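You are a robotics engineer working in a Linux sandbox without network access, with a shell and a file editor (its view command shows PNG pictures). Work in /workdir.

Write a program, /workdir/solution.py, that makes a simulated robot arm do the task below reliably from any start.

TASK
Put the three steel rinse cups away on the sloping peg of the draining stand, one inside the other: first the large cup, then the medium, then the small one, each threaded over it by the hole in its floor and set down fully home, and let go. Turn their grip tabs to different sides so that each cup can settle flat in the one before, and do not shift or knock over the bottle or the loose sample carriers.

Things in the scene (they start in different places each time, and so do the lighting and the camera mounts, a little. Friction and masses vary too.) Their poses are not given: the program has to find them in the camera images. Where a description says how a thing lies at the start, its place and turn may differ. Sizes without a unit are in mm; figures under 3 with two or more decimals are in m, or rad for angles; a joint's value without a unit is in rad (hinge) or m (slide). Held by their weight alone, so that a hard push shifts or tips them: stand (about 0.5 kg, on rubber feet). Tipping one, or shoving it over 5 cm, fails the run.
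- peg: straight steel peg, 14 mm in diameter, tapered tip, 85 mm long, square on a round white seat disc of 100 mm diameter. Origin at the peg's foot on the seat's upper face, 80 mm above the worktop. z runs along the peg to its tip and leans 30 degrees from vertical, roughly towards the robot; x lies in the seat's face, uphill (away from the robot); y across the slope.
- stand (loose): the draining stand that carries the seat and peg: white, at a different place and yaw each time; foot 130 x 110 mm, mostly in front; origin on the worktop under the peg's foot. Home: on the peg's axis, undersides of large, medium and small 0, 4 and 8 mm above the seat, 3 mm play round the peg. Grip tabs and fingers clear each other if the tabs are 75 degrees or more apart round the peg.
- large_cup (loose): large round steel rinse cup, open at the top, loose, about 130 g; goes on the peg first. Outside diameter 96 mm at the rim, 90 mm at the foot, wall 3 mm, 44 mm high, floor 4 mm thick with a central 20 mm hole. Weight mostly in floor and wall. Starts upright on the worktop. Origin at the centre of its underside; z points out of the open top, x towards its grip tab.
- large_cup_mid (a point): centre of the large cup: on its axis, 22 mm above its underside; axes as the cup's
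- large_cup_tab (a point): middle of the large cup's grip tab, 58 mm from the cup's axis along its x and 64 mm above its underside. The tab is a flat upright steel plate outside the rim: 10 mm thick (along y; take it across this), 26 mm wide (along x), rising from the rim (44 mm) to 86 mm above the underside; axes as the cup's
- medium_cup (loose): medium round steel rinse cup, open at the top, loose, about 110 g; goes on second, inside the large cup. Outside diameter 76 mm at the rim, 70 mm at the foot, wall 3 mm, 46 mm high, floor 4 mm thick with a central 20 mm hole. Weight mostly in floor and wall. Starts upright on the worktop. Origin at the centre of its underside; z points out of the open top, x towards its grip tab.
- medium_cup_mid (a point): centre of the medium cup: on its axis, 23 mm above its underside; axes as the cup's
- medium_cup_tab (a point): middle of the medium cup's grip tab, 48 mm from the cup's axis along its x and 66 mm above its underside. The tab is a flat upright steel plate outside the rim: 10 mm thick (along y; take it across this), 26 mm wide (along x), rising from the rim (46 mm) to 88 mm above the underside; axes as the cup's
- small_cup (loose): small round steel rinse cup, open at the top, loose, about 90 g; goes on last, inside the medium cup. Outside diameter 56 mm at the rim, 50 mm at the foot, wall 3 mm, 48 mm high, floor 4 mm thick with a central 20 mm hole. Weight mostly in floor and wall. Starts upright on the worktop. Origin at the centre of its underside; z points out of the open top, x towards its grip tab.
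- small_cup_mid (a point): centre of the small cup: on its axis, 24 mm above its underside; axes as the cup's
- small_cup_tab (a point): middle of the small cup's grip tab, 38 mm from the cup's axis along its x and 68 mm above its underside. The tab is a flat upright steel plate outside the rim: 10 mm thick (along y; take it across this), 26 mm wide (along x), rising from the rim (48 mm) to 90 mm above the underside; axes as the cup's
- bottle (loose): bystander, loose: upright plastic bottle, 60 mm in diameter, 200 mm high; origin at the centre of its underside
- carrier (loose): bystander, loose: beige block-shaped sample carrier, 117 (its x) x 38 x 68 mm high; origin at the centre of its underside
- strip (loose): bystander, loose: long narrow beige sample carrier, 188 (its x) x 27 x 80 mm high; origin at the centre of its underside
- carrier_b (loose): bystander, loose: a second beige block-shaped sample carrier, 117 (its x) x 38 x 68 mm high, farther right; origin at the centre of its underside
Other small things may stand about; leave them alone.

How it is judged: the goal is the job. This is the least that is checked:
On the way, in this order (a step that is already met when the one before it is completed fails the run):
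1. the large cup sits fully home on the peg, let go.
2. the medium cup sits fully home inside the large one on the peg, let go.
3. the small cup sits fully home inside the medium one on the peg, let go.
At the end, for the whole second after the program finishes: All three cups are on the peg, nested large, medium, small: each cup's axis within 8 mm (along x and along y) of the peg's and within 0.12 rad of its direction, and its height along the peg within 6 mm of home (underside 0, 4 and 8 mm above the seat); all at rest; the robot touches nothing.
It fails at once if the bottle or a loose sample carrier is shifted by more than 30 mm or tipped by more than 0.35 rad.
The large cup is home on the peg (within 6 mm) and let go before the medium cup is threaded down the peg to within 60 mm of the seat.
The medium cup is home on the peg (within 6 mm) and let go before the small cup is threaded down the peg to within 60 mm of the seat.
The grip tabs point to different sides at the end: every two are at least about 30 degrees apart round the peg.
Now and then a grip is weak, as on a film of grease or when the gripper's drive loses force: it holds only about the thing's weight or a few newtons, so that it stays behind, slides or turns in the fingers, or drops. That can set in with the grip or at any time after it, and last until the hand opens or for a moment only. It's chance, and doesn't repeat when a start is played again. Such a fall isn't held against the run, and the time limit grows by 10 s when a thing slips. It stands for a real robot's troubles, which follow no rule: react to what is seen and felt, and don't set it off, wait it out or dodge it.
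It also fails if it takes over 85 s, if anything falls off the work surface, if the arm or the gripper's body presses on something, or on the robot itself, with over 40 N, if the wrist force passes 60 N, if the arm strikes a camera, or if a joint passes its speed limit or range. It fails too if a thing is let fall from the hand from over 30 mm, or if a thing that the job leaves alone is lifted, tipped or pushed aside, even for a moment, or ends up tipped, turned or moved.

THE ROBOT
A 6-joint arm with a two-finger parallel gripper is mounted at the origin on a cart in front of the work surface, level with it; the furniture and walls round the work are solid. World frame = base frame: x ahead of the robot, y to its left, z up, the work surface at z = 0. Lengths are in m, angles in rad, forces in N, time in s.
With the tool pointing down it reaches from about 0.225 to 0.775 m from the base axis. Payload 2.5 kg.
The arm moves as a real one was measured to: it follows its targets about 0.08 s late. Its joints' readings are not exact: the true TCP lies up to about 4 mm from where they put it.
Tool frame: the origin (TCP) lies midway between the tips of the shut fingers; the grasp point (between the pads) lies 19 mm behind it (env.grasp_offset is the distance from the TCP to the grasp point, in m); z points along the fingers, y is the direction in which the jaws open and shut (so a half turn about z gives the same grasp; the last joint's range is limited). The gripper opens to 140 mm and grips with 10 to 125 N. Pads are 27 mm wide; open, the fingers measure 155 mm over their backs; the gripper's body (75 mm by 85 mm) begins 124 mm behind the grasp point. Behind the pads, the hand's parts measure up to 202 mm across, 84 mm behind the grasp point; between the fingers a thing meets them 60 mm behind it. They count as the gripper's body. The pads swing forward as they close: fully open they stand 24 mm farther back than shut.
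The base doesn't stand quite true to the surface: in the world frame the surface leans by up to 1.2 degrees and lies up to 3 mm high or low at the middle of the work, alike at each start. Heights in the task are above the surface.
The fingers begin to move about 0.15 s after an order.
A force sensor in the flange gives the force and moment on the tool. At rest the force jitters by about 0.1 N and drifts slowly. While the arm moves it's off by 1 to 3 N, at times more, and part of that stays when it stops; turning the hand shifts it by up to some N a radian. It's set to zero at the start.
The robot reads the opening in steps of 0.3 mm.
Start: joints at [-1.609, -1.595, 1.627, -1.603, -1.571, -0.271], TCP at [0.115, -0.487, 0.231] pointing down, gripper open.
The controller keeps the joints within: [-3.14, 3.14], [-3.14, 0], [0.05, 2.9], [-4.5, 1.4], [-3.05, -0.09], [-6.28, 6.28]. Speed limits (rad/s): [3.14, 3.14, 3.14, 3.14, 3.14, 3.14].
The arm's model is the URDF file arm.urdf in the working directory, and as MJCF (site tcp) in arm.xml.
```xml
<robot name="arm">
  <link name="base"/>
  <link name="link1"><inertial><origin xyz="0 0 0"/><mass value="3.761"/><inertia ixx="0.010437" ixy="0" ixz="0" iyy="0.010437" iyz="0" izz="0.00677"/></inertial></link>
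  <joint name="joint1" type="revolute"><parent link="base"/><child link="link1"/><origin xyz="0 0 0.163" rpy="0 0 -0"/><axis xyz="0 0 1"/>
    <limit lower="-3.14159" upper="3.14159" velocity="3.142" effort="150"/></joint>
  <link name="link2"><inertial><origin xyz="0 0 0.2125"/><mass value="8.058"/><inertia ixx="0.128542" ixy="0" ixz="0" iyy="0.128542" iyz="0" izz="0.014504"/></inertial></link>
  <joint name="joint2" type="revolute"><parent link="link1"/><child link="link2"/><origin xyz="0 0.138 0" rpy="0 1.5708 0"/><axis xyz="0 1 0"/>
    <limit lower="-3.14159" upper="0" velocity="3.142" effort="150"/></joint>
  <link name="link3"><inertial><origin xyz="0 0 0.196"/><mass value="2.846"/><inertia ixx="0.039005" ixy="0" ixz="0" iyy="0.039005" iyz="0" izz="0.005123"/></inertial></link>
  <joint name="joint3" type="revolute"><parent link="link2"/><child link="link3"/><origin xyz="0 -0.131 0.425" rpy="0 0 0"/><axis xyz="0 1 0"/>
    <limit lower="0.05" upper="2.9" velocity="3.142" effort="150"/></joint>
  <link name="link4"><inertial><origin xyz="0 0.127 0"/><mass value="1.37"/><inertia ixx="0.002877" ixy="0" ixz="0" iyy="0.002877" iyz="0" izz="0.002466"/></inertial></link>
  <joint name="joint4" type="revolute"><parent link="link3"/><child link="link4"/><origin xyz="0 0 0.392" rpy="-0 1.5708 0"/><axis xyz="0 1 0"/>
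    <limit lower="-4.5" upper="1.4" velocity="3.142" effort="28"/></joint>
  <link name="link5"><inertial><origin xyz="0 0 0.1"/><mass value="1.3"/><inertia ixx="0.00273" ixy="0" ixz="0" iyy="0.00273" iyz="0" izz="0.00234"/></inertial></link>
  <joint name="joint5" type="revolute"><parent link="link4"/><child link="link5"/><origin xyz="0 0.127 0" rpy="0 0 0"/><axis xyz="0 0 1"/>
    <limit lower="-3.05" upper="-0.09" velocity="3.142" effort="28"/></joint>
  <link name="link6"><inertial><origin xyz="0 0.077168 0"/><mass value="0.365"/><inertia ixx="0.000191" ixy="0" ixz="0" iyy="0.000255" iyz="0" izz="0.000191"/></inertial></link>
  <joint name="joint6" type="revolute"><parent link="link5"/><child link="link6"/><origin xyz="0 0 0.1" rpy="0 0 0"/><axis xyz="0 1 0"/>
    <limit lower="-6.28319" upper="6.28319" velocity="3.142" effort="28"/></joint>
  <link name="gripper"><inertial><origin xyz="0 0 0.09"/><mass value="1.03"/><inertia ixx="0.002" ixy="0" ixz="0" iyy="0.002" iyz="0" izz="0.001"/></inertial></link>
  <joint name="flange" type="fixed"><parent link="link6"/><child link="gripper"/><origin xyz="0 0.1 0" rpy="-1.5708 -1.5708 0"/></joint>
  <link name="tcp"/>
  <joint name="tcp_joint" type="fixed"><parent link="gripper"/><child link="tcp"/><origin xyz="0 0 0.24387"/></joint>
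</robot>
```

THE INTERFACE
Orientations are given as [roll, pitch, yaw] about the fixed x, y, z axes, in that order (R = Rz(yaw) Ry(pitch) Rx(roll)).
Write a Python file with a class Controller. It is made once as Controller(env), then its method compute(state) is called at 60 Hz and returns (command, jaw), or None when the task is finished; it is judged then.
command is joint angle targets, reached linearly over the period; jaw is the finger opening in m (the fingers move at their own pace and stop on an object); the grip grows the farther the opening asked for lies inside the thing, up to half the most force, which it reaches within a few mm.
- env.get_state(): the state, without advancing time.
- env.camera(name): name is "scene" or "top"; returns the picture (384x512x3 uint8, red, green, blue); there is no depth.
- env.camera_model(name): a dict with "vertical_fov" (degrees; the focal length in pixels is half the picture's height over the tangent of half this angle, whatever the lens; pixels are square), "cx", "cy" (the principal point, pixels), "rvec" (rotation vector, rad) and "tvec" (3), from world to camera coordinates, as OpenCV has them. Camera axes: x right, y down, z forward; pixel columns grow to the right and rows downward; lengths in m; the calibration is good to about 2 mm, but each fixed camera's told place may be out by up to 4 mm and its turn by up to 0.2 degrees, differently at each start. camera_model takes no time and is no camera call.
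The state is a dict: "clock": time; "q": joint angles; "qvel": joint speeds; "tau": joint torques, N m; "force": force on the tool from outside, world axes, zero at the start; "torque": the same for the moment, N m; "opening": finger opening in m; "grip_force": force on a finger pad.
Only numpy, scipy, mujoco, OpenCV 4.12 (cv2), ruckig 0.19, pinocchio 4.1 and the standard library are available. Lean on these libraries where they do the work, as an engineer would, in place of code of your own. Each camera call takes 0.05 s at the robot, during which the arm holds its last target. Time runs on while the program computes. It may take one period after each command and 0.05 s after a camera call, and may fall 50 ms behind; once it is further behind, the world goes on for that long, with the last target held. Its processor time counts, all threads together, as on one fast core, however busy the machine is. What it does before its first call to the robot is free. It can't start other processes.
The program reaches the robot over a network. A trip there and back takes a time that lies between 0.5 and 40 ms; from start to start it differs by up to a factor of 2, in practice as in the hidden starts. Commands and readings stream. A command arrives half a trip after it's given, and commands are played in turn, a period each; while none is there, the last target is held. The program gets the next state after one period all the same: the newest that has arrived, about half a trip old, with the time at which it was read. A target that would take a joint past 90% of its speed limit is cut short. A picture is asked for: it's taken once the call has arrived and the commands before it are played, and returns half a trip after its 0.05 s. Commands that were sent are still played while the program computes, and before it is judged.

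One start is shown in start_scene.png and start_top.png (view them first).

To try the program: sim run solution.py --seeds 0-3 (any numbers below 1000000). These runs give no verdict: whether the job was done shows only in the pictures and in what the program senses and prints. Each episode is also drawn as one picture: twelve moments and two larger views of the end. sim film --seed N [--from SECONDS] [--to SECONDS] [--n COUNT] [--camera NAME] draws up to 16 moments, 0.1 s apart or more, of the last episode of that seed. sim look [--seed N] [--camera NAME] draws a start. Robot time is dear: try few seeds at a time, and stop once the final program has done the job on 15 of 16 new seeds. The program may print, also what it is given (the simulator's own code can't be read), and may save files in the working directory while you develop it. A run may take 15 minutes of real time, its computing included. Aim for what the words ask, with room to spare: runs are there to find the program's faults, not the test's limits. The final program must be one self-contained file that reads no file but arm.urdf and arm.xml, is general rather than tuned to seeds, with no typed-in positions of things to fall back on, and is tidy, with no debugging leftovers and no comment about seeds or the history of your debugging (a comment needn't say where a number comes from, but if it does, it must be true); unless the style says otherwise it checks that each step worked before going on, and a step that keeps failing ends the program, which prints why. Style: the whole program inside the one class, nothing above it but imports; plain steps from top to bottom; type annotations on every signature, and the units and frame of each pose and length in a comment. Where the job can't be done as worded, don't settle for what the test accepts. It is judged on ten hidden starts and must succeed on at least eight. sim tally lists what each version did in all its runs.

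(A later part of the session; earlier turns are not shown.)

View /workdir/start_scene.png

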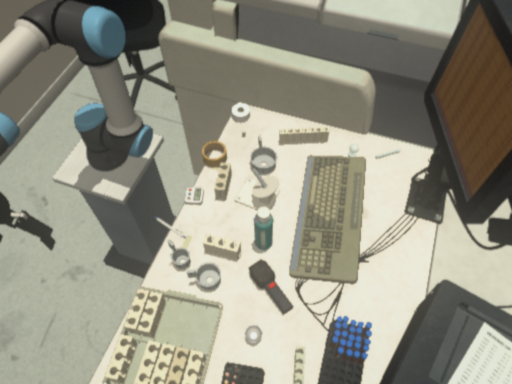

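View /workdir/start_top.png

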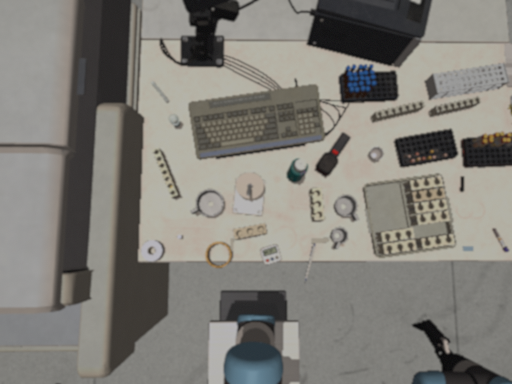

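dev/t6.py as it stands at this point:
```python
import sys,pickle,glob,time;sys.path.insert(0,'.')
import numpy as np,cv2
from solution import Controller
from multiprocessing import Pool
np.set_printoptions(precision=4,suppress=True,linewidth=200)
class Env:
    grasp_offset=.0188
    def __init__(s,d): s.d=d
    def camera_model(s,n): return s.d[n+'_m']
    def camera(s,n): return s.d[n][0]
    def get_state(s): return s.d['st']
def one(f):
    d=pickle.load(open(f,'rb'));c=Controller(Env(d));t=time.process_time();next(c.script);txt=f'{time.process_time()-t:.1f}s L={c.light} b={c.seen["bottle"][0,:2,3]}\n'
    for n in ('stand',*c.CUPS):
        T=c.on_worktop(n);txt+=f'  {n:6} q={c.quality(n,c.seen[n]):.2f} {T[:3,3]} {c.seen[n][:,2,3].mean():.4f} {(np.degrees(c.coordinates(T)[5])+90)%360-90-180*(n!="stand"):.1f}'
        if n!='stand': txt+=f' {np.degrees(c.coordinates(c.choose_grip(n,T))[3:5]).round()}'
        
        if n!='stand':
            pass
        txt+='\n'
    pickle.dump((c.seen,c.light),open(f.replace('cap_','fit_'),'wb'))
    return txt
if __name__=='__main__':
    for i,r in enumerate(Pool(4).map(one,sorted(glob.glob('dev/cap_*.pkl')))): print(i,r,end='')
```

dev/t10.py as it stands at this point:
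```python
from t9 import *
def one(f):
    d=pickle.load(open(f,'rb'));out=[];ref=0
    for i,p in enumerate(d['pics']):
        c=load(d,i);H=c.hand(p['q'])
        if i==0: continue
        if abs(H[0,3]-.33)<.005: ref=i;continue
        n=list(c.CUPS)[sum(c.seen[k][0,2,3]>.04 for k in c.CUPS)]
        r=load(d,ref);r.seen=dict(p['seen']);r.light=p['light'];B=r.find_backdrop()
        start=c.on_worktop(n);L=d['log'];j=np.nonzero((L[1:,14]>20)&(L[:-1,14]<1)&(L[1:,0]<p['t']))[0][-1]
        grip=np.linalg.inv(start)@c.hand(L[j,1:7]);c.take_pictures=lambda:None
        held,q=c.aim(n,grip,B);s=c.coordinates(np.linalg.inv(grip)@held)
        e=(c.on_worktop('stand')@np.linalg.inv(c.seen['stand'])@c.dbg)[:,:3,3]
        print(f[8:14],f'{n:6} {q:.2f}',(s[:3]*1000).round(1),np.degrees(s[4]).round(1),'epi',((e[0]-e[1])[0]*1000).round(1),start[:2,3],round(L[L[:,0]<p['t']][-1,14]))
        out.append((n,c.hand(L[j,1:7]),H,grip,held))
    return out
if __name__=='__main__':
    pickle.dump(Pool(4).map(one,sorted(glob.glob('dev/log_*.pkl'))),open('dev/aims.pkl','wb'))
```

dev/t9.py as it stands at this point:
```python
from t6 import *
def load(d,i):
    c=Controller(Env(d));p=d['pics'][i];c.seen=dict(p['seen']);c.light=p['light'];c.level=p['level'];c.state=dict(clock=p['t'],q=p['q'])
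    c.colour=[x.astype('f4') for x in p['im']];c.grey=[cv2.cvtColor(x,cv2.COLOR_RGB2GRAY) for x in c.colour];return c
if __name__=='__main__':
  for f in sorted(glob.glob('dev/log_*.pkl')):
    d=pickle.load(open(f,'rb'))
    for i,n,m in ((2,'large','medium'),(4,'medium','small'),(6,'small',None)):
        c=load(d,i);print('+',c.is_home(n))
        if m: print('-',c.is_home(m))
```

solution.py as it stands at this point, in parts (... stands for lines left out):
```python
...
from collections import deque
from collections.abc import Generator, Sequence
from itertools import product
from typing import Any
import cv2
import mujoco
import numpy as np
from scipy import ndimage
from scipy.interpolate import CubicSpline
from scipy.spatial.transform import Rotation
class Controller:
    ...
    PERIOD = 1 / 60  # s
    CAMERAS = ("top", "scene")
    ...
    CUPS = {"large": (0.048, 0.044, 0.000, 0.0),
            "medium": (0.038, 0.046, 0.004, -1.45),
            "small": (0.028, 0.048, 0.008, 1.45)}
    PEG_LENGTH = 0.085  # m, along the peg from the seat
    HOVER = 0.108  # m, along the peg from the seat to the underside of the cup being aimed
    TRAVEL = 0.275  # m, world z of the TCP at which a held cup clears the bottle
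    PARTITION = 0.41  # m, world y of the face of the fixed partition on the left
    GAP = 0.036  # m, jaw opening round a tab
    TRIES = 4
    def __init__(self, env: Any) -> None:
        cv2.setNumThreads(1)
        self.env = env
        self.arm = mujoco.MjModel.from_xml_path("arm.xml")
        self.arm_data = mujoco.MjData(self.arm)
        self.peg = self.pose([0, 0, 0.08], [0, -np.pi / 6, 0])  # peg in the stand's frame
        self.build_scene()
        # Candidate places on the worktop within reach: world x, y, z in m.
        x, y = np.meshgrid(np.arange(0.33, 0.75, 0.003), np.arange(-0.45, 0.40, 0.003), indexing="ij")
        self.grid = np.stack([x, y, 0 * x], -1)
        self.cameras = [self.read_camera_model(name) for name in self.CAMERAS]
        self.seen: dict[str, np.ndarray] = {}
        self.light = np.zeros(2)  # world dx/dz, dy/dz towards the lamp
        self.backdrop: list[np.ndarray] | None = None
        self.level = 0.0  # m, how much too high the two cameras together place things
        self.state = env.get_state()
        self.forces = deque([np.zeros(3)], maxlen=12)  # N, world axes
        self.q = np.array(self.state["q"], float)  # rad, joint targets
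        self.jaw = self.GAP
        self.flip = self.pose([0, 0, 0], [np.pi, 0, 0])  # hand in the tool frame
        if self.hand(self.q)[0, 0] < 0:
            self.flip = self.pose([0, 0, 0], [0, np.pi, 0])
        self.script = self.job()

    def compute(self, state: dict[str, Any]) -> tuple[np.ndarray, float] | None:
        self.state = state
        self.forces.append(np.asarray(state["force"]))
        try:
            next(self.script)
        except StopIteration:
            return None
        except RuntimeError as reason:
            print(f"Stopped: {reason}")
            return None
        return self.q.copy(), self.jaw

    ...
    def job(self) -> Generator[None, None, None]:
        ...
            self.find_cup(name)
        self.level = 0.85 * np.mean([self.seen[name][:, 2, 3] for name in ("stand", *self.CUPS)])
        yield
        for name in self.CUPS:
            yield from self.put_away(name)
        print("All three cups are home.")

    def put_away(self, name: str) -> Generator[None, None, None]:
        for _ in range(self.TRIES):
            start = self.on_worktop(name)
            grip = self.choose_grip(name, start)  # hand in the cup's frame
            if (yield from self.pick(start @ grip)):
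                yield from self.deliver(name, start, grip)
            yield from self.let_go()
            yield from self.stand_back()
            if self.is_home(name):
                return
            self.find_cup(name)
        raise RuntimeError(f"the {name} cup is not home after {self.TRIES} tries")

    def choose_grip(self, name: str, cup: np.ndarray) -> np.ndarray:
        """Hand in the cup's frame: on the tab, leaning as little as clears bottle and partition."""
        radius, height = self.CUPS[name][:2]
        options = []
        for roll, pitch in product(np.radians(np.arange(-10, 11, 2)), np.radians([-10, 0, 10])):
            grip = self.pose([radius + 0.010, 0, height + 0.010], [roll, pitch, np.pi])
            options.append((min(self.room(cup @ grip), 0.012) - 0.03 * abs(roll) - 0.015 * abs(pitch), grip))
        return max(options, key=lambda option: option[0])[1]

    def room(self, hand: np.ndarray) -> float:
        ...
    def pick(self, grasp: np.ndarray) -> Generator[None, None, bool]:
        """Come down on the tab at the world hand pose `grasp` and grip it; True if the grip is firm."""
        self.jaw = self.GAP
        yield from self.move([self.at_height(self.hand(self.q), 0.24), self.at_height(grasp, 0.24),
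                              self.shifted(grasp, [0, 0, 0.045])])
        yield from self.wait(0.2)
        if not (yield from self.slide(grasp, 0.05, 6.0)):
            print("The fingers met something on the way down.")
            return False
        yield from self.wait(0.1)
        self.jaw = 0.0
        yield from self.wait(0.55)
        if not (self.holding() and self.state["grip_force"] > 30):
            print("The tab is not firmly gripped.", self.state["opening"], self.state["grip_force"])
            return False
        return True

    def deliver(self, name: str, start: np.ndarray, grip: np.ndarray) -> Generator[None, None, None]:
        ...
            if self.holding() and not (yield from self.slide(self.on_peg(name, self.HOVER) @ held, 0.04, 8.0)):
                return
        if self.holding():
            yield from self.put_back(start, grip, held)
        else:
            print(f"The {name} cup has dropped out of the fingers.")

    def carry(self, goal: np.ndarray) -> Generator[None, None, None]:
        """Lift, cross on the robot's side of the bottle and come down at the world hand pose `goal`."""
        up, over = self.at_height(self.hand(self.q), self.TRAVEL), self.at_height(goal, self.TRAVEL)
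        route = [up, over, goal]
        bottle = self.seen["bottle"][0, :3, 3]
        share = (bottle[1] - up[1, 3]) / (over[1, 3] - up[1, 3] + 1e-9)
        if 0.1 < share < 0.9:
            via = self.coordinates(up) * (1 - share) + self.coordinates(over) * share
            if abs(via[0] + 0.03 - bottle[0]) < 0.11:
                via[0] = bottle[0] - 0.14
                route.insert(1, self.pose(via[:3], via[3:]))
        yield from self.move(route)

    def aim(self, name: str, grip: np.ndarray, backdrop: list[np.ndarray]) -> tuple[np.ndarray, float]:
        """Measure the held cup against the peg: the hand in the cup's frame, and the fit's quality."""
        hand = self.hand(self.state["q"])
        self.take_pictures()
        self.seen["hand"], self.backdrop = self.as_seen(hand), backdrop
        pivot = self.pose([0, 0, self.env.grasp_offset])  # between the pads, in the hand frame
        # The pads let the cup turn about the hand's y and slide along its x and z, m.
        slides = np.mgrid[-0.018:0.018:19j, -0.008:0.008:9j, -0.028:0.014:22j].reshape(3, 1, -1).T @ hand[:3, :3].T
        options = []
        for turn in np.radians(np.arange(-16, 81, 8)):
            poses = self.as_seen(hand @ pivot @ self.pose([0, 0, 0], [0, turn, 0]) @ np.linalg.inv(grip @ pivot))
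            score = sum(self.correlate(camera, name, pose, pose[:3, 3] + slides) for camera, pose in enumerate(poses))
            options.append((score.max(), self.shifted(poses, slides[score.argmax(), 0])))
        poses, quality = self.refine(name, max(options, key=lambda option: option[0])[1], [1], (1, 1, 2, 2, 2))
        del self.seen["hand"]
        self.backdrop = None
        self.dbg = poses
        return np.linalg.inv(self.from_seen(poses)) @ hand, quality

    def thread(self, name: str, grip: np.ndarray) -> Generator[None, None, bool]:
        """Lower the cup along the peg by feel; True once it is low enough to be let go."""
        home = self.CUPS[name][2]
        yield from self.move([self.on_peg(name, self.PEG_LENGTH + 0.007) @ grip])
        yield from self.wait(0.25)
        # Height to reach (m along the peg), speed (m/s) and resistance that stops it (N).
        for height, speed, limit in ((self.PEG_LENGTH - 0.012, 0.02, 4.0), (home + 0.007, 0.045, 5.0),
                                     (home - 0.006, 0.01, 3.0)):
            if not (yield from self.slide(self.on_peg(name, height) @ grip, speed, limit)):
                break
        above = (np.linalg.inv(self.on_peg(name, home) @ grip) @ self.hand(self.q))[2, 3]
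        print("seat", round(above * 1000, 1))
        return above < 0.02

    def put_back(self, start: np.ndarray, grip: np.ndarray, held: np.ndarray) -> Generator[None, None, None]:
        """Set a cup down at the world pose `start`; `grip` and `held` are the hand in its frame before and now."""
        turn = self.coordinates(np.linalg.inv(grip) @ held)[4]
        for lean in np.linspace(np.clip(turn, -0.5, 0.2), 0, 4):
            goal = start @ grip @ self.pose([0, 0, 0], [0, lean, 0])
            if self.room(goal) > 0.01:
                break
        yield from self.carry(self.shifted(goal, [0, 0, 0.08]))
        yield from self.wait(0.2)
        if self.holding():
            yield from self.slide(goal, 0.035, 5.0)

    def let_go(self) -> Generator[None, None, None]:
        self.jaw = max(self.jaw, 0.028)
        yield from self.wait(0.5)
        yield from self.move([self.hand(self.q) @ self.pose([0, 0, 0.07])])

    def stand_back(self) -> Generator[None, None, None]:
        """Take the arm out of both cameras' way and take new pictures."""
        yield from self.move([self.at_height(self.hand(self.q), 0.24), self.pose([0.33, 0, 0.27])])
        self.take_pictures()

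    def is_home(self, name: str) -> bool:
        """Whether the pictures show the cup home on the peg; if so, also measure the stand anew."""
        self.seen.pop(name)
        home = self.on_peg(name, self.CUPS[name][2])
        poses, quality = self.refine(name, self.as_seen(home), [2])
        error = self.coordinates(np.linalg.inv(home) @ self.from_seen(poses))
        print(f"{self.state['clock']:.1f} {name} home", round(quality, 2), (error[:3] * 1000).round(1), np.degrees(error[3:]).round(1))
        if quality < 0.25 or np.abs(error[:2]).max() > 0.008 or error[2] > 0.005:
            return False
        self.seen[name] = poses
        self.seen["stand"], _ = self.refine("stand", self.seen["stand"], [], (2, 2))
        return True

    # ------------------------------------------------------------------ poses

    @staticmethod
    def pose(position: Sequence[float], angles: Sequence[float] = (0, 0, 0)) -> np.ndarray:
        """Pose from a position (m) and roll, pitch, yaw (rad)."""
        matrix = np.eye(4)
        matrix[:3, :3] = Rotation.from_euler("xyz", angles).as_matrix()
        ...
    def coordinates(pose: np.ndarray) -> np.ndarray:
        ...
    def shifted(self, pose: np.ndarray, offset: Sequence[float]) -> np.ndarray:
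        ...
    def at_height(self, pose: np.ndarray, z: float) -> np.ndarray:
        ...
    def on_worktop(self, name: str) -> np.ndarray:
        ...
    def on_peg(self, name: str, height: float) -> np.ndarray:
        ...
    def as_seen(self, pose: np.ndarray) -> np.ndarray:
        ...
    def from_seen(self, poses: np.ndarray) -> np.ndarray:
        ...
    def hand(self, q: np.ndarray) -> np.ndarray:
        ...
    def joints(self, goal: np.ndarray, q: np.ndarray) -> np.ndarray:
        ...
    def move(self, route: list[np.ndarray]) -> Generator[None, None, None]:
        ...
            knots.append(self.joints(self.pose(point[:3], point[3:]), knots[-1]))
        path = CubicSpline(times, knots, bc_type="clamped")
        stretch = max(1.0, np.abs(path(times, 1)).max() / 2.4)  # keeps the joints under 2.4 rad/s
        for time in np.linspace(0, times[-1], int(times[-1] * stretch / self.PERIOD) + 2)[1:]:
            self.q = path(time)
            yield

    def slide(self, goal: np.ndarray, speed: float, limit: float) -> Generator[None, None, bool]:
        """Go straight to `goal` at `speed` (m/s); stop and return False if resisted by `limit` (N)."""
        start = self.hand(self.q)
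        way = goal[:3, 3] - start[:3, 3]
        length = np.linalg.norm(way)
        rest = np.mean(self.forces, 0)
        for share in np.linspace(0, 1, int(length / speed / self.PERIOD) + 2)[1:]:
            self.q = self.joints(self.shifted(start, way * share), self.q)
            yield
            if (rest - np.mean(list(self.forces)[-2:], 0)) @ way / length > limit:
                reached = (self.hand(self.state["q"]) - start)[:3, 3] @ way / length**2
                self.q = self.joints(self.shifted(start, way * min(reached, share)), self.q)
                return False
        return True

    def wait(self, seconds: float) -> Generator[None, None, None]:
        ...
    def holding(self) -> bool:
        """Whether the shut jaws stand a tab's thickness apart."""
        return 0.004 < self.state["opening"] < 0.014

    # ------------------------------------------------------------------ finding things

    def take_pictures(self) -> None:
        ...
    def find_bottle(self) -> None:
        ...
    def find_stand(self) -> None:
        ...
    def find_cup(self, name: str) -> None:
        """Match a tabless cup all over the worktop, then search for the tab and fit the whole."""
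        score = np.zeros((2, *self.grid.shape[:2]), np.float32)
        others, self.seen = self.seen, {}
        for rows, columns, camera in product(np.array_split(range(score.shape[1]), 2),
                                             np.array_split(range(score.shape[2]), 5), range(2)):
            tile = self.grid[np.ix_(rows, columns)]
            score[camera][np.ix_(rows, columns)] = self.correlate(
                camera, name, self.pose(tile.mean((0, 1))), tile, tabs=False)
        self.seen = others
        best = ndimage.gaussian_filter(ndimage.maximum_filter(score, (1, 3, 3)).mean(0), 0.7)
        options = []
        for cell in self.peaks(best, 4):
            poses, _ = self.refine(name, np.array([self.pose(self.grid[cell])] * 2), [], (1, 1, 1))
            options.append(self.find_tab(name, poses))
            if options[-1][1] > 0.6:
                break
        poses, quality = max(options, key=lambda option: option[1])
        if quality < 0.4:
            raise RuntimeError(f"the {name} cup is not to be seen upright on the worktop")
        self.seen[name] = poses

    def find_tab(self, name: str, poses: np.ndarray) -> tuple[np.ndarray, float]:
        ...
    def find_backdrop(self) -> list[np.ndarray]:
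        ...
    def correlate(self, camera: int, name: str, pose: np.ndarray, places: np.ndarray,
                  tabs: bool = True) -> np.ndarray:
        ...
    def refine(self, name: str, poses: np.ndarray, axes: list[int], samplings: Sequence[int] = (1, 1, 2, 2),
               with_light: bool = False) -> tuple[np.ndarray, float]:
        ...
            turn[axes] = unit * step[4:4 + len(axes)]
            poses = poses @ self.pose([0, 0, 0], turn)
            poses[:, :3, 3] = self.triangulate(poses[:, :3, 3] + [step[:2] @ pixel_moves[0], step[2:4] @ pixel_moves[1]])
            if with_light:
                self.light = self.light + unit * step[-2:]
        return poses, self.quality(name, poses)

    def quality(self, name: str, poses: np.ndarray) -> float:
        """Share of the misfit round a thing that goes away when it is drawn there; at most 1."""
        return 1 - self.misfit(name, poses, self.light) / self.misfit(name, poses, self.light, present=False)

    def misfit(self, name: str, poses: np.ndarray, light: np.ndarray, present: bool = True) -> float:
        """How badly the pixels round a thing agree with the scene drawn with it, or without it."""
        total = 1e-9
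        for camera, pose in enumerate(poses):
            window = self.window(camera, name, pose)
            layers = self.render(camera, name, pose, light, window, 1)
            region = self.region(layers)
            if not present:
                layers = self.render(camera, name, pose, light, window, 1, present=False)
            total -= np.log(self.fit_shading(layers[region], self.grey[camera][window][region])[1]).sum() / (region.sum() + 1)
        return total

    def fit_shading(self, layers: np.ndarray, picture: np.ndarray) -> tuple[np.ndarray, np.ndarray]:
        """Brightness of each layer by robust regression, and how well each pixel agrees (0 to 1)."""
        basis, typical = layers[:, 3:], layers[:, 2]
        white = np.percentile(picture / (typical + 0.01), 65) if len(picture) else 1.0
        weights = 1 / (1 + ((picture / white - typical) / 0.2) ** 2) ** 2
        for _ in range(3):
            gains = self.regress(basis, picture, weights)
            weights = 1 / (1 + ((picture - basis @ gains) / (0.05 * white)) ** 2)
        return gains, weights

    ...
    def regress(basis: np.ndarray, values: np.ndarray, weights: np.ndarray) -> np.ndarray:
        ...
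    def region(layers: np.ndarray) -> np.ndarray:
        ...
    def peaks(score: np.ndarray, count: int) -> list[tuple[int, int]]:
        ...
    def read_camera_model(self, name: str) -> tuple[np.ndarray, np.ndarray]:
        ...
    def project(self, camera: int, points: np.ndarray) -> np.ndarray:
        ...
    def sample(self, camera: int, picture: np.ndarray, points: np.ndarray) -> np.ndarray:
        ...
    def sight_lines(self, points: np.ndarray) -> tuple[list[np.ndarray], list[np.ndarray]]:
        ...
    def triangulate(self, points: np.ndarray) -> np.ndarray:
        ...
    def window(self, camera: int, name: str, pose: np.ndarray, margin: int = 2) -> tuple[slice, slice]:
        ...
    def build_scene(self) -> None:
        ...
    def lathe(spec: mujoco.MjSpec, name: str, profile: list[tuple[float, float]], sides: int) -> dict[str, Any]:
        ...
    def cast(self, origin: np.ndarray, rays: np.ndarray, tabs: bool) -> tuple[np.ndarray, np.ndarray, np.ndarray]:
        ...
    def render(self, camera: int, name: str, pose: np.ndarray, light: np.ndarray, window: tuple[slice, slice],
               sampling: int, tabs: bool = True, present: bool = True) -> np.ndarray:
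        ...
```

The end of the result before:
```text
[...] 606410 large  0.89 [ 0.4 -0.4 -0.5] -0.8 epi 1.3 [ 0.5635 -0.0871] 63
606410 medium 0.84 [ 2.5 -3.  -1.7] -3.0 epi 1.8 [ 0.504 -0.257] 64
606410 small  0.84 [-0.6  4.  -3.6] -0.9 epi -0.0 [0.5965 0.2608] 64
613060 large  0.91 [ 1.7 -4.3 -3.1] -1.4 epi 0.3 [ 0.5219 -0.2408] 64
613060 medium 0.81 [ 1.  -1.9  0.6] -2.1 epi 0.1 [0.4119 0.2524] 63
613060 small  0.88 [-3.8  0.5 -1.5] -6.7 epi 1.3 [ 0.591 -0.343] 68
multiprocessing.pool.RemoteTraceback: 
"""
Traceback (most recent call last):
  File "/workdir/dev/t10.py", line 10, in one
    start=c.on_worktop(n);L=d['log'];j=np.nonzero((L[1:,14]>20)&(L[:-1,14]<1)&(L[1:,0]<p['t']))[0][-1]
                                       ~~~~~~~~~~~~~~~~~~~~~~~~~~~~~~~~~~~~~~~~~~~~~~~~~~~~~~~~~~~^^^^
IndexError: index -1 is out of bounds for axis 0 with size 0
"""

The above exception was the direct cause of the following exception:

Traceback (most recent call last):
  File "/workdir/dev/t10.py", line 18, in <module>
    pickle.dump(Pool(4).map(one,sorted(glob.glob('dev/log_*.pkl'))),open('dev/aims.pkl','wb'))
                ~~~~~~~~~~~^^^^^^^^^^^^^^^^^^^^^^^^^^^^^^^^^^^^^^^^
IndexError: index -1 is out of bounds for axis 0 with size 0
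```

```bash
cd /workdir; python - <<'E'
s=open('solution.py').read()
s=s.replace('self.seen["hand"], self.backdrop = self.as_seen(hand), backdrop','self.seen["hand"] = self.as_seen(hand)')
a=s.index('        options = []\n        for turn in np.radians(np.arange(-16');b=s.index('        del self.seen["hand"]')
s=s[:a]+'''        guesses = []
        for turn in np.radians([0, -10, *range(10, 81, 10)]):
            poses = self.as_seen(hand @ pivot @ self.pose([0, 0, 0], [0, turn, 0]) @ np.linalg.inv(grip @ pivot))
            score = sum(self.correlate(camera, name, pose, pose[:3, 3] + slides) for camera, pose in enumerate(poses))
            guesses.append((score.max() - 0.2 * abs(turn), self.shifted(poses, slides[score.argmax(), 0])))
        guesses = [poses for _, poses in sorted(guesses, key=lambda guess: -guess[0])[:4]]
        guesses.insert(1, self.as_seen(hand @ np.linalg.inv(grip)))
        self.backdrop, options = backdrop, []
        for poses in guesses:
            options.append(self.refine(name, poses, [1], (1, 1, 1, 1)))
            if options[-1][1] > 0.72:
                break
        self.dbg2 = [round(float(o[1]), 2) for o in options]
        poses, quality = self.refine(name, max(options, key=lambda option: option[1])[0], [1], (2, 2))
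'''+s[b:]
open('solution.py','w').write(s)
E
sed -i 's/(L\[:-1,14\]<1)/(L[:-1,14]<=20)\&(L[1:,1:7].std(1)>-1)\&(np.array([c.hand(q)[2,3] for q in L[1:,1:7]])<.08)/; s/start\[:2,3\],round/c.dbg2,start[:2,3],round/' dev/t10.py; OMP_NUM_THREADS=1 python -u dev/t10.py | sort -s -k1,1
```

```text
582094 large  0.86 [-3.7 -3.6 -2.2] -0.6 epi 0.4 [0.86] [0.5463 0.287 ] 63
582094 medium 0.80 [ 7.3 -2.3 -2.5] 0.6 epi 1.1 [0.8] [ 0.613  -0.2196] 64
582094 small  0.81 [-4.9  2.1 -1.3] -0.9 epi 1.8 [0.8] [ 0.4542 -0.2866] 65
586894 large  0.83 [-4.7 -3.1 -2.2] -0.5 epi 2.5 [0.83] [0.5516 0.2619] 63
586894 medium 0.77 [ 5.8 -2.5 -1.3] -0.7 epi 2.4 [0.77] [ 0.4903 -0.2269] 63
586894 small  0.85 [ 0.2  4.3 -3.3] 0.4 epi 2.9 [0.84] [ 0.5767 -0.3341] 64
590808 large  0.85 [ 4.2 -3.5 -0.2] -0.1 epi -0.1 [0.85] [ 0.5612 -0.3377] 63
590808 medium 0.83 [ 4.3 -1.3 -1.1] 0.5 epi 2.0 [0.82] [ 0.6103 -0.132 ] 64
590808 small  0.84 [-3.5  1.  -2.2] -0.3 epi 1.5 [0.83] [0.5531 0.332 ] 64
591879 large  0.88 [ 1.3 -1.8  0.8] 0.0 epi 0.3 [0.87] [ 0.5973 -0.3024] 63
591879 medium 0.85 [ 3.7 -2.9 -0.3] -0.7 epi 1.2 [0.84] [ 0.523  -0.1947] 64
591879 small  0.81 [-0.2  2.7 -0.5] 0.8 epi 0.6 [0.81] [0.5967 0.2389] 64
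594371 large  0.87 [1.8 1.3 0.9] -0.2 epi 0.9 [0.86] [ 0.5328 -0.2457] 63
594371 medium 0.83 [ 1.5 -2.   1.6] -0.9 epi 2.3 [0.82] [ 0.4754 -0.1325] 64
594371 small  0.86 [ 1.6  3.  -2.9] 0.5 epi 2.4 [0.85] [0.4917 0.2196] 63
596479 large  0.85 [-2.  -4.3 -0.8] -0.9 epi -1.0 [0.85] [ 0.5069 -0.0778] 63
596479 medium 0.81 [ 6.4 -1.8  0.9] 1.5 epi -1.5 [0.81] [ 0.5636 -0.273 ] 64
596479 small  0.82 [-2.   1.5 -0.2] 0.3 epi -0.5 [0.81] [0.5542 0.227 ] 64
597617 large  0.85 [ 3.2 -4.8 -2.6] -2.0 epi 1.3 [0.84] [ 0.5191 -0.2333] 63
597617 medium 0.75 [ 8.2 -2.8 -2.2] -0.3 epi -0.3 [0.75] [ 0.6138 -0.3119] 64
597617 small  0.77 [ 2.1  2.2 -0.2] 0.7 epi 0.9 [0.76] [0.5654 0.3511] 63
602061 large  0.85 [-3.5 -2.8 -5.7] -1.1 epi 0.8 [0.85] [0.5368 0.2319] 63
602061 medium 0.86 [ 5.5 -2.1 -2.1] -1.2 epi 1.0 [0.84] [ 0.6047 -0.3025] 64
602061 small  0.85 [-0.8  2.2 -0.8] 0.2 epi 2.1 [0.83] [ 0.5935 -0.2026] 64
603614 large  0.81 [ 1.2 -4.3  5.2] 0.5 epi 0.1 [0.81] [0.5889 0.1754] 64
603614 medium 0.78 [ 3.3 -3.3 -0.7] -4.6 epi 0.4 [0.79] [ 0.4676 -0.1275] 64
603614 medium 0.79 [ 5.2 -3.4  2.2] -0.5 epi 0.8 [0.77] [ 0.4676 -0.1275] 64
603614 small  0.80 [2.9 3.4 3.7] -7.7 epi 0.5 [0.79] [ 0.5644 -0.2366] 68
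603753 large  0.83 [-1.  -1.4 -1.6] -0.1 epi 0.1 [0.83] [ 0.5341 -0.2047] 64
603753 medium 0.75 [ 0.7 -0.9 -1.9] -0.8 epi 1.7 [0.75] [0.5754 0.2022] 64
603753 small  0.79 [ 2.1  1.8 -3.5] 1.2 epi 1.2 [0.78] [ 0.6512 -0.1973] 64
606410 large  0.89 [ 0.5 -0.5 -0.3] -0.7 epi 1.2 [0.88] [ 0.5635 -0.0871] 63
606410 medium 0.85 [ 2.7 -2.9 -1.3] -2.7 epi 1.7 [0.84] [ 0.504 -0.257] 64
606410 small  0.84 [-0.3  4.  -3.3] -0.5 epi 0.0 [0.84] [0.5965 0.2608] 64
613060 large  0.91 [ 1.7 -4.3 -3. ] -1.3 epi 0.2 [0.91] [ 0.5219 -0.2408] 64
613060 medium 0.81 [ 1.1 -1.9  0.6] -2.0 epi 0.2 [0.81] [0.4119 0.2524] 63
613060 small  0.88 [-4.   0.5 -1.5] -6.8 epi 1.1 [0.86] [ 0.591 -0.343] 68
616000 large  0.88 [ 1.8 -0.3 -3. ] -0.6 epi 0.1 [0.88] [ 0.5523 -0.2233] 64
616000 medium 0.78 [-4.9  5.1 -4.1] -1.3 epi -0.1 [0.77] [0.5274 0.2755] 64
616000 small  0.85 [-5.1 -3.7 -5.4] -1.9 epi 0.0 [0.86] [ 0.4133 -0.2839] 63
618986 large  0.87 [-1.6 -1.6 -3. ] -0.5 epi 1.5 [0.87] [0.5673 0.1658] 64
618986 medium 0.82 [ 3.7  1.9 -5.2] -10.6 epi 1.3 [0.82] [ 0.619  -0.3144] 68
618986 small  0.86 [-3.8 -1.1 -7.6] 1.2 epi 1.2 [0.81] [ 0.4739 -0.2501] 63
```

```bash
cd /workdir; python - <<'E'
s=open('solution.py').read()
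def between(a,b,new):
    global s
    i=s.index(a);j=s.index(b,i);s=s[:i]+new+s[j:]
def rep(a,b):
    global s
    assert a in s,a
    s=s.replace(a,b)
rep('''        self.forces = deque([np.zeros(3)], maxlen=12)  # N, world axes
''','''        self.wrenches = deque([np.zeros(6)], maxlen=10)  # latest forces (N) and moments (N m), world axes
        self.rest = np.zeros(6)  # the same when the hand last stood still, touching nothing
''')
rep('self.forces.append(np.asarray(state["force"]))','self.wrenches.append(np.r_[state["force"], state["torque"]])')
between('    def put_away(','    def choose_grip','''    def put_away(self, name: str) -> Generator[None, None, None]:
        for _ in range(self.TRIES):
            if name not in self.seen or self.quality(name, self.seen[name]) < 0.45:
                self.find_cup(name)
            backdrop = self.find_backdrop()
            start = self.on_worktop(name)
            grip = self.choose_grip(name, start)  # hand in the cup's frame
            if (yield from self.pick(name, start @ grip)):
                yield from self.deliver(name, start, grip, backdrop)
            yield from self.let_go()
            yield from self.stand_back()
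            if self.is_home(name):
                print(f"The {name} cup is home at {self.state['clock']:.1f} s.")
                return
        raise RuntimeError(f"the {name} cup is not home after {self.TRIES} tries")

''')
between('    def pick(','    def carry(','''    def pick(self, name: str, grasp: np.ndarray) -> Generator[None, None, bool]:
        """Grip the tab at the world hand pose `grasp` and lift a little; True if the cup comes along level."""
        self.jaw = self.GAP
        yield from self.move([self.at_height(self.hand(self.q), 0.24), self.at_height(grasp, 0.24),
                              self.shifted(grasp, [0, 0, 0.045])])
        yield from self.settle()
        if not (yield from self.slide(np.array([0, 0, -0.045]), 0.05, 6.0)):
            print(f"The fingers met something on the way down to the {name} cup.")
            return False
        yield from self.settle()
        empty = self.rest
        self.jaw = 0.0
        yield from self.wait(0.5)
        if not self.firm():
            print(f"The {name} cup's tab is not firmly gripped.")
            return False
        yield from self.move([self.shifted(grasp, [0, 0, 0.015])])
        yield from self.settle()
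        print("lift", name, ((self.rest - empty).reshape(2, 3) @ grasp[:3, :3]).ravel().round(3))
        return True

    def deliver(self, name: str, start: np.ndarray, grip: np.ndarray,
                backdrop: list[np.ndarray]) -> Generator[None, None, None]:
        """Bring the held cup home on the peg, or back to its world pose `start` if that fails."""
        held = grip  # hand in the cup's frame, as last measured
        yield from self.carry(self.on_peg(name, self.HOVER) @ grip)
        for attempt, nudge in enumerate(self.NUDGES):
            yield from self.wait(0.25)
            if not self.holding():
                break
            held, quality = self.aim(name, grip, backdrop, attempt > 0)
            slip = self.coordinates(np.linalg.inv(grip) @ held)
            print(f"{self.state['clock']:.1f} {name} aim", round(quality, 2), (slip[:3] * 1000).round(1), np.degrees(slip[3:]).round(1), self.state["grip_force"])
            yield from self.wait(0.1)
            if quality < 0.45 or abs(slip[4]) > 0.3 or slip[2] > 0.02 or not self.firm():
                print(f"The {name} cup is not held securely; setting it down to grip it again.")
                break
            if (yield from self.thread(name, self.pose([*nudge, 0]) @ held)):
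                return
        if self.holding():
            yield from self.put_back(start, grip, held)
        else:
            print(f"The {name} cup has dropped out of the fingers.")

''')
rep('''    TRIES = 4
''','''    # Sideways offsets (m, cup frame) for successive tries at the peg's tip.
    NUDGES = ((0, 0), (0, 0), (0.004, 0.004), (-0.004, -0.004), (0.004, -0.004), (-0.004, 0.004))
    TRIES = 4
''')
rep('''    def aim(self, name: str, grip: np.ndarray, backdrop: list[np.ndarray]) -> tuple[np.ndarray, float]:''','''    def aim(self, name: str, grip: np.ndarray, backdrop: list[np.ndarray], bumped: bool) -> tuple[np.ndarray, float]:''')
rep("        self.dbg2 = [round(float(o[1]), 2) for o in options]\n","")
rep('''        del self.seen["hand"]
        self.backdrop = None
        self.dbg = poses
''','''        self.seen[name], self.backdrop = poses, None
        if bumped:
            self.seen["stand"], _ = self.refine("stand", self.seen["stand"], [], (1, 2, 2))
        del self.seen["hand"]
''')
between('    def thread(','    def put_back','''    def thread(self, name: str, grip: np.ndarray) -> Generator[None, None, bool]:
        """Lower the cup along the peg by feel. True if it is down; otherwise it is drawn off again."""
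        home = self.CUPS[name][2]
        hover = self.on_peg(name, self.HOVER) @ grip
        axis = (self.on_worktop("stand") @ self.peg)[:3, 2]
        # From the force sensor in the flange to the cup's hole, m in world axes.
        lever = self.on_peg(name, self.HOVER)[:3, 3] - (hover @ [0, 0, 0.244, 1])[:3]
        yield from self.move([hover])
        yield from self.settle()
        height = self.HOVER
        # Height to reach (m along the peg), speed (m/s) and the resistance that stops it (N).
        for goal, speed, limit in ((self.PEG_LENGTH - 0.012, 0.025, 4.0), (home + 0.008, 0.04, 5.0),
                                   (home - 0.008, 0.01, 3.0)):
            free = yield from self.slide(axis * (goal - height), speed, limit, lever)
            height = self.HOVER + (self.hand(self.q) - hover)[:3, 3] @ axis
            if not free:
                break
        print("seat", round((height - home) * 1000, 1), "give", ((np.linalg.inv(hover) @ self.hand(self.q))[:2, 3] * 1000).round(1))
        if height < home + 0.015:
            return True
        print(f"The {name} cup stopped {1000 * (height - home):.0f} mm short of home.")
        if self.holding() and not (yield from self.slide(axis * (self.HOVER - height), 0.04, 12.0, lever)):
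            if self.holding():
                raise RuntimeError(f"the {name} cup is jammed on the peg")
        return False

''')
rep('''        yield from self.wait(0.2)
        if self.holding():
            yield from self.slide(goal, 0.035, 5.0)
''','''        yield from self.settle()
        yield from self.slide(np.array([0, 0, -0.08]), 0.035, 5.0)
''')
between('    def is_home(','    # ------------------------------------------------------------------ poses','''    def is_home(self, name: str) -> bool:
        """Whether the pictures show the cup home on the peg. Measures the stand anew as well."""
        del self.seen[name]
        poses, quality = self.refine(name, self.as_seen(self.on_peg(name, self.CUPS[name][2])), [2])
        if quality > 0.2:
            self.seen[name] = poses
        self.seen["stand"], _ = self.refine("stand", self.seen["stand"], [], (2, 2))
        error = self.coordinates(np.linalg.inv(self.on_peg(name, self.CUPS[name][2])) @ self.from_seen(poses))
        print(f"{self.state['clock']:.1f} {name} home", round(quality, 2), (error[:3] * 1000).round(1), np.degrees(error[3:]).round(1))
        if quality > 0.2 and np.abs(error[:2]).max() < 0.009 and error[2] < 0.006:
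            return True
        self.seen.pop(name, None)
        return False

''')
between('    def slide(','    def wait(','''    def slide(self, way: np.ndarray, speed: float, limit: float,
              lever: np.ndarray | None = None) -> Generator[None, None, bool]:
        """Move the hand by `way` (m, world axes) at `speed` (m/s).

        Stops and returns False if it is resisted by `limit` (N) or loses what it grips. With a
        `lever` (m, world axes, from the flange), it gives way to side forces that act at its end.
        """
        start, length = self.hand(self.q), np.linalg.norm(way)
        along, aside = way / length, np.zeros(3)
        for travel in np.linspace(0, length, int(length / speed / self.PERIOD) + 2)[1:]:
            self.q = self.joints(self.shifted(start, along * travel + aside), self.q)
            yield
            load = (self.wrenches[-1] + self.wrenches[-2]) / 2 - self.rest
            if -load[:3] @ along > limit or (self.jaw == 0 and not self.holding()):
                reached = (self.hand(self.state["q"]) - start)[:3, 3] @ along
                self.q = self.joints(self.shifted(start, along * min(reached, travel) + aside), self.q)
                return False
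            if lever is not None and -load[:3] @ along < 2.0:
                push = np.cross(load[3:], lever) / (lever @ lever)  # N; the moment shows it far better than the force
                push -= along * (push @ along)
                size = np.linalg.norm(push) + 1e-9
                aside += push / size * np.clip(0.015 * (size - 0.3), 0, 0.012) * self.PERIOD
        return True

    def settle(self) -> Generator[None, None, None]:
        """Stand still and note the force sensor's reading."""
        yield from self.wait(0.35)
        self.rest = np.mean(self.wrenches, 0)

''')
rep('''        return 0.004 < self.state["opening"] < 0.014
''','''        return 0.004 < self.state["opening"] < 0.014

    def firm(self) -> bool:
        return self.holding() and self.state["grip_force"] > 30
''')
rep('''        options = []
        for cell in self.peaks(best, 4):
            poses, _ = self.refine(name, np.array([self.pose(self.grid[cell])] * 2), [], (1, 1, 1))
''','''        for other, poses in self.seen.items():
            if other != name:
                best[np.linalg.norm((self.grid - poses[0, :3, 3])[..., :2], axis=-1) < self.CUPS[name][0] + 0.028] = -1
        options = []
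        for cell in self.peaks(best, 4):
            poses, _ = self.refine(name, np.array([self.pose(self.grid[cell])] * 2), [], (1, 1, 1))
''')
rep('''        if quality < 0.4:
            raise''','''        self.dbg = [round(float(o[1]), 2) for o in options]
        if quality < 0.5:
            raise''')
between('    def quality(','    def fit_shading','''    def quality(self, name: str, poses: np.ndarray) -> float:
        """Share of the misfit round a thing that goes away when it is drawn there; at most 1."""
        return 1 - self.misfit(name, poses, self.light) / self.misfit(name, poses, self.light, present=False)

    def misfit(self, name: str, poses: np.ndarray, light: np.ndarray, present: bool = True) -> float:
        """How badly the pixels round a thing agree with the scene drawn with it, or without it."""
        total = 0.0
        for camera, pose in enumerate(poses):
            window = self.window(camera, name, pose)
            layers = self.render(camera, name, pose, light, window, 1)
            region = self.region(layers)
            if not present:
                layers = self.render(camera, name, pose, light, window, 1, present=False)
            agreement = self.fit_shading(layers[region], self.grey[camera][window][region])[1]
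            total += (20 - np.log(agreement).sum()) / (20 + region.sum())  # a few pixels prove nothing
        return total

''')
open('solution.py','w').write(s)
E
cat > dev/t11.py <<'E'
from t9 import *
def one(f):
    d=pickle.load(open(f,'rb'));i=len(d['pics'])-1;t=f[8:14]
    for n in ('large','medium','small'):
        c=load(d,i);c.seen['small']=d['seen'].get('small',c.seen['stand']);del c.seen[n]
        try: c.find_cup(n);t+=f' FOUND {c.seen[n][0,:3,3]}'
        except RuntimeError: pass
        t+=f' {c.dbg}'
    return t
print('\n'.join(Pool(4).map(one,sorted(glob.glob('dev/log_*.pkl')))))
E
export OMP_NUM_THREADS=1; python dev/t11.py;python dev/t6.py | grep -o -E "q=[-0-9.]*|[0-9.]*s L" | paste - - - - -
```

```text
582094 [0.43, 0.21, 0.26, 0.32] [0.47, 0.26, 0.34, 0.46] FOUND [ 0.7481 -0.443  -0.0142] [0.57, 0.22, 0.27, 0.47]
586894 [0.32, 0.26, 0.35, 0.19] [0.39, 0.28, 0.33, 0.26] [0.49, 0.37, 0.2, 0.23]
590808 [0.41, 0.21, 0.16, 0.35] FOUND [ 0.7146 -0.2667 -0.0003] [0.51, 0.24, 0.4, 0.43] FOUND [ 0.7536 -0.4461 -0.0033] [0.51, 0.44, 0.26, 0.27]
591879 [0.44, 0.19, 0.21, 0.05] [0.44, 0.23, 0.49, 0.24] [0.28, 0.23, 0.4, 0.36]
594371 [0.43, 0.26, 0.17, 0.22] [0.47, 0.25, 0.29, 0.41] [0.26, 0.36, 0.32, 0.29]
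596479 [0.43, 0.33, 0.3, 0.48] [0.43, 0.45, 0.38, 0.32] [0.28, 0.49, 0.46, 0.42]
597617 [0.46, 0.41, 0.26, 0.36] FOUND [ 0.378   0.1258 -0.0014] [0.47, 0.38, 0.54, 0.28] [0.39, 0.46, 0.32, 0.18]
602061 [0.4, 0.11, 0.32, 0.23] [0.41, 0.17, 0.16, 0.23] [0.48, 0.19, 0.39, 0.17]
603614 [0.47, 0.14, 0.35, 0.25] FOUND [ 0.3891  0.1311 -0.0008] [0.53, 0.21, 0.42, 0.43] FOUND [ 0.7502 -0.4459  0.0012] [0.21, 0.58, 0.34, 0.25]
603753 [0.31, 0.28, 0.14, 0.34] [0.47, 0.26, 0.33, 0.29] FOUND [ 0.7527 -0.45   -0.009 ] [0.52, 0.24, 0.39, 0.26]
606410 [0.4, 0.24, 0.3, 0.35] FOUND [ 0.3861  0.1286 -0.0082] [0.5, 0.25, 0.51, 0.42] FOUND [ 0.7524 -0.4526 -0.0092] [0.32, 0.34, 0.25, 0.54]
613060 [0.43, 0.27, 0.29, 0.32] FOUND [0.3871 0.129  0.0049] [0.51, 0.31, 0.53, 0.31] FOUND [ 0.7506 -0.4494 -0.0027] [0.54, 0.24, 0.38, 0.37]
616000 [0.44, 0.33, 0.44, 0.34] FOUND [0.4704 0.1361 0.0101] [0.44, 0.47, 0.4, 0.55] FOUND [ 0.7461 -0.4508 -0.0029] [0.59, 0.26, 0.43, 0.26]
618986 [0.44, 0.16, 0.29, 0.14] [0.48, 0.2, 0.5, 0.3] FOUND [ 0.7458 -0.4504 -0.009 ] [0.52, 0.2, 0.22, 0.31]
5.1s L	q=0.86	q=0.83	q=0.84	q=0.72
5.1s L	q=0.88	q=0.84	q=0.80	q=0.86
4.6s L	q=0.86	q=0.86	q=0.62	q=0.84
4.2s L	q=0.82	q=0.80	q=0.75	q=0.81
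4.7s L	q=0.78	q=0.80	q=0.80	q=0.78
5.0s L	q=0.83	q=0.83	q=0.85	q=0.81
5.2s L	q=0.75	q=0.85	q=0.80	q=0.74
5.3s L	q=0.79	q=0.82	q=0.80	q=0.78
5.2s L	q=0.88	q=0.83	q=0.80	q=0.83
5.4s L	q=0.88	q=0.66	q=0.85	q=0.69
4.9s L	q=0.83	q=0.84	q=0.76	q=0.78
4.9s L	q=0.73	q=0.78	q=0.78	q=0.69
3.5s L	q=0.84	q=0.84	q=0.78	q=0.76
4.5s L	q=0.84	q=0.81	q=0.83	q=0.70
5.1s L	q=0.74	q=0.80	q=0.74	q=0.74
5.1s L	q=0.76	q=0.81	q=0.79	q=0.78
```

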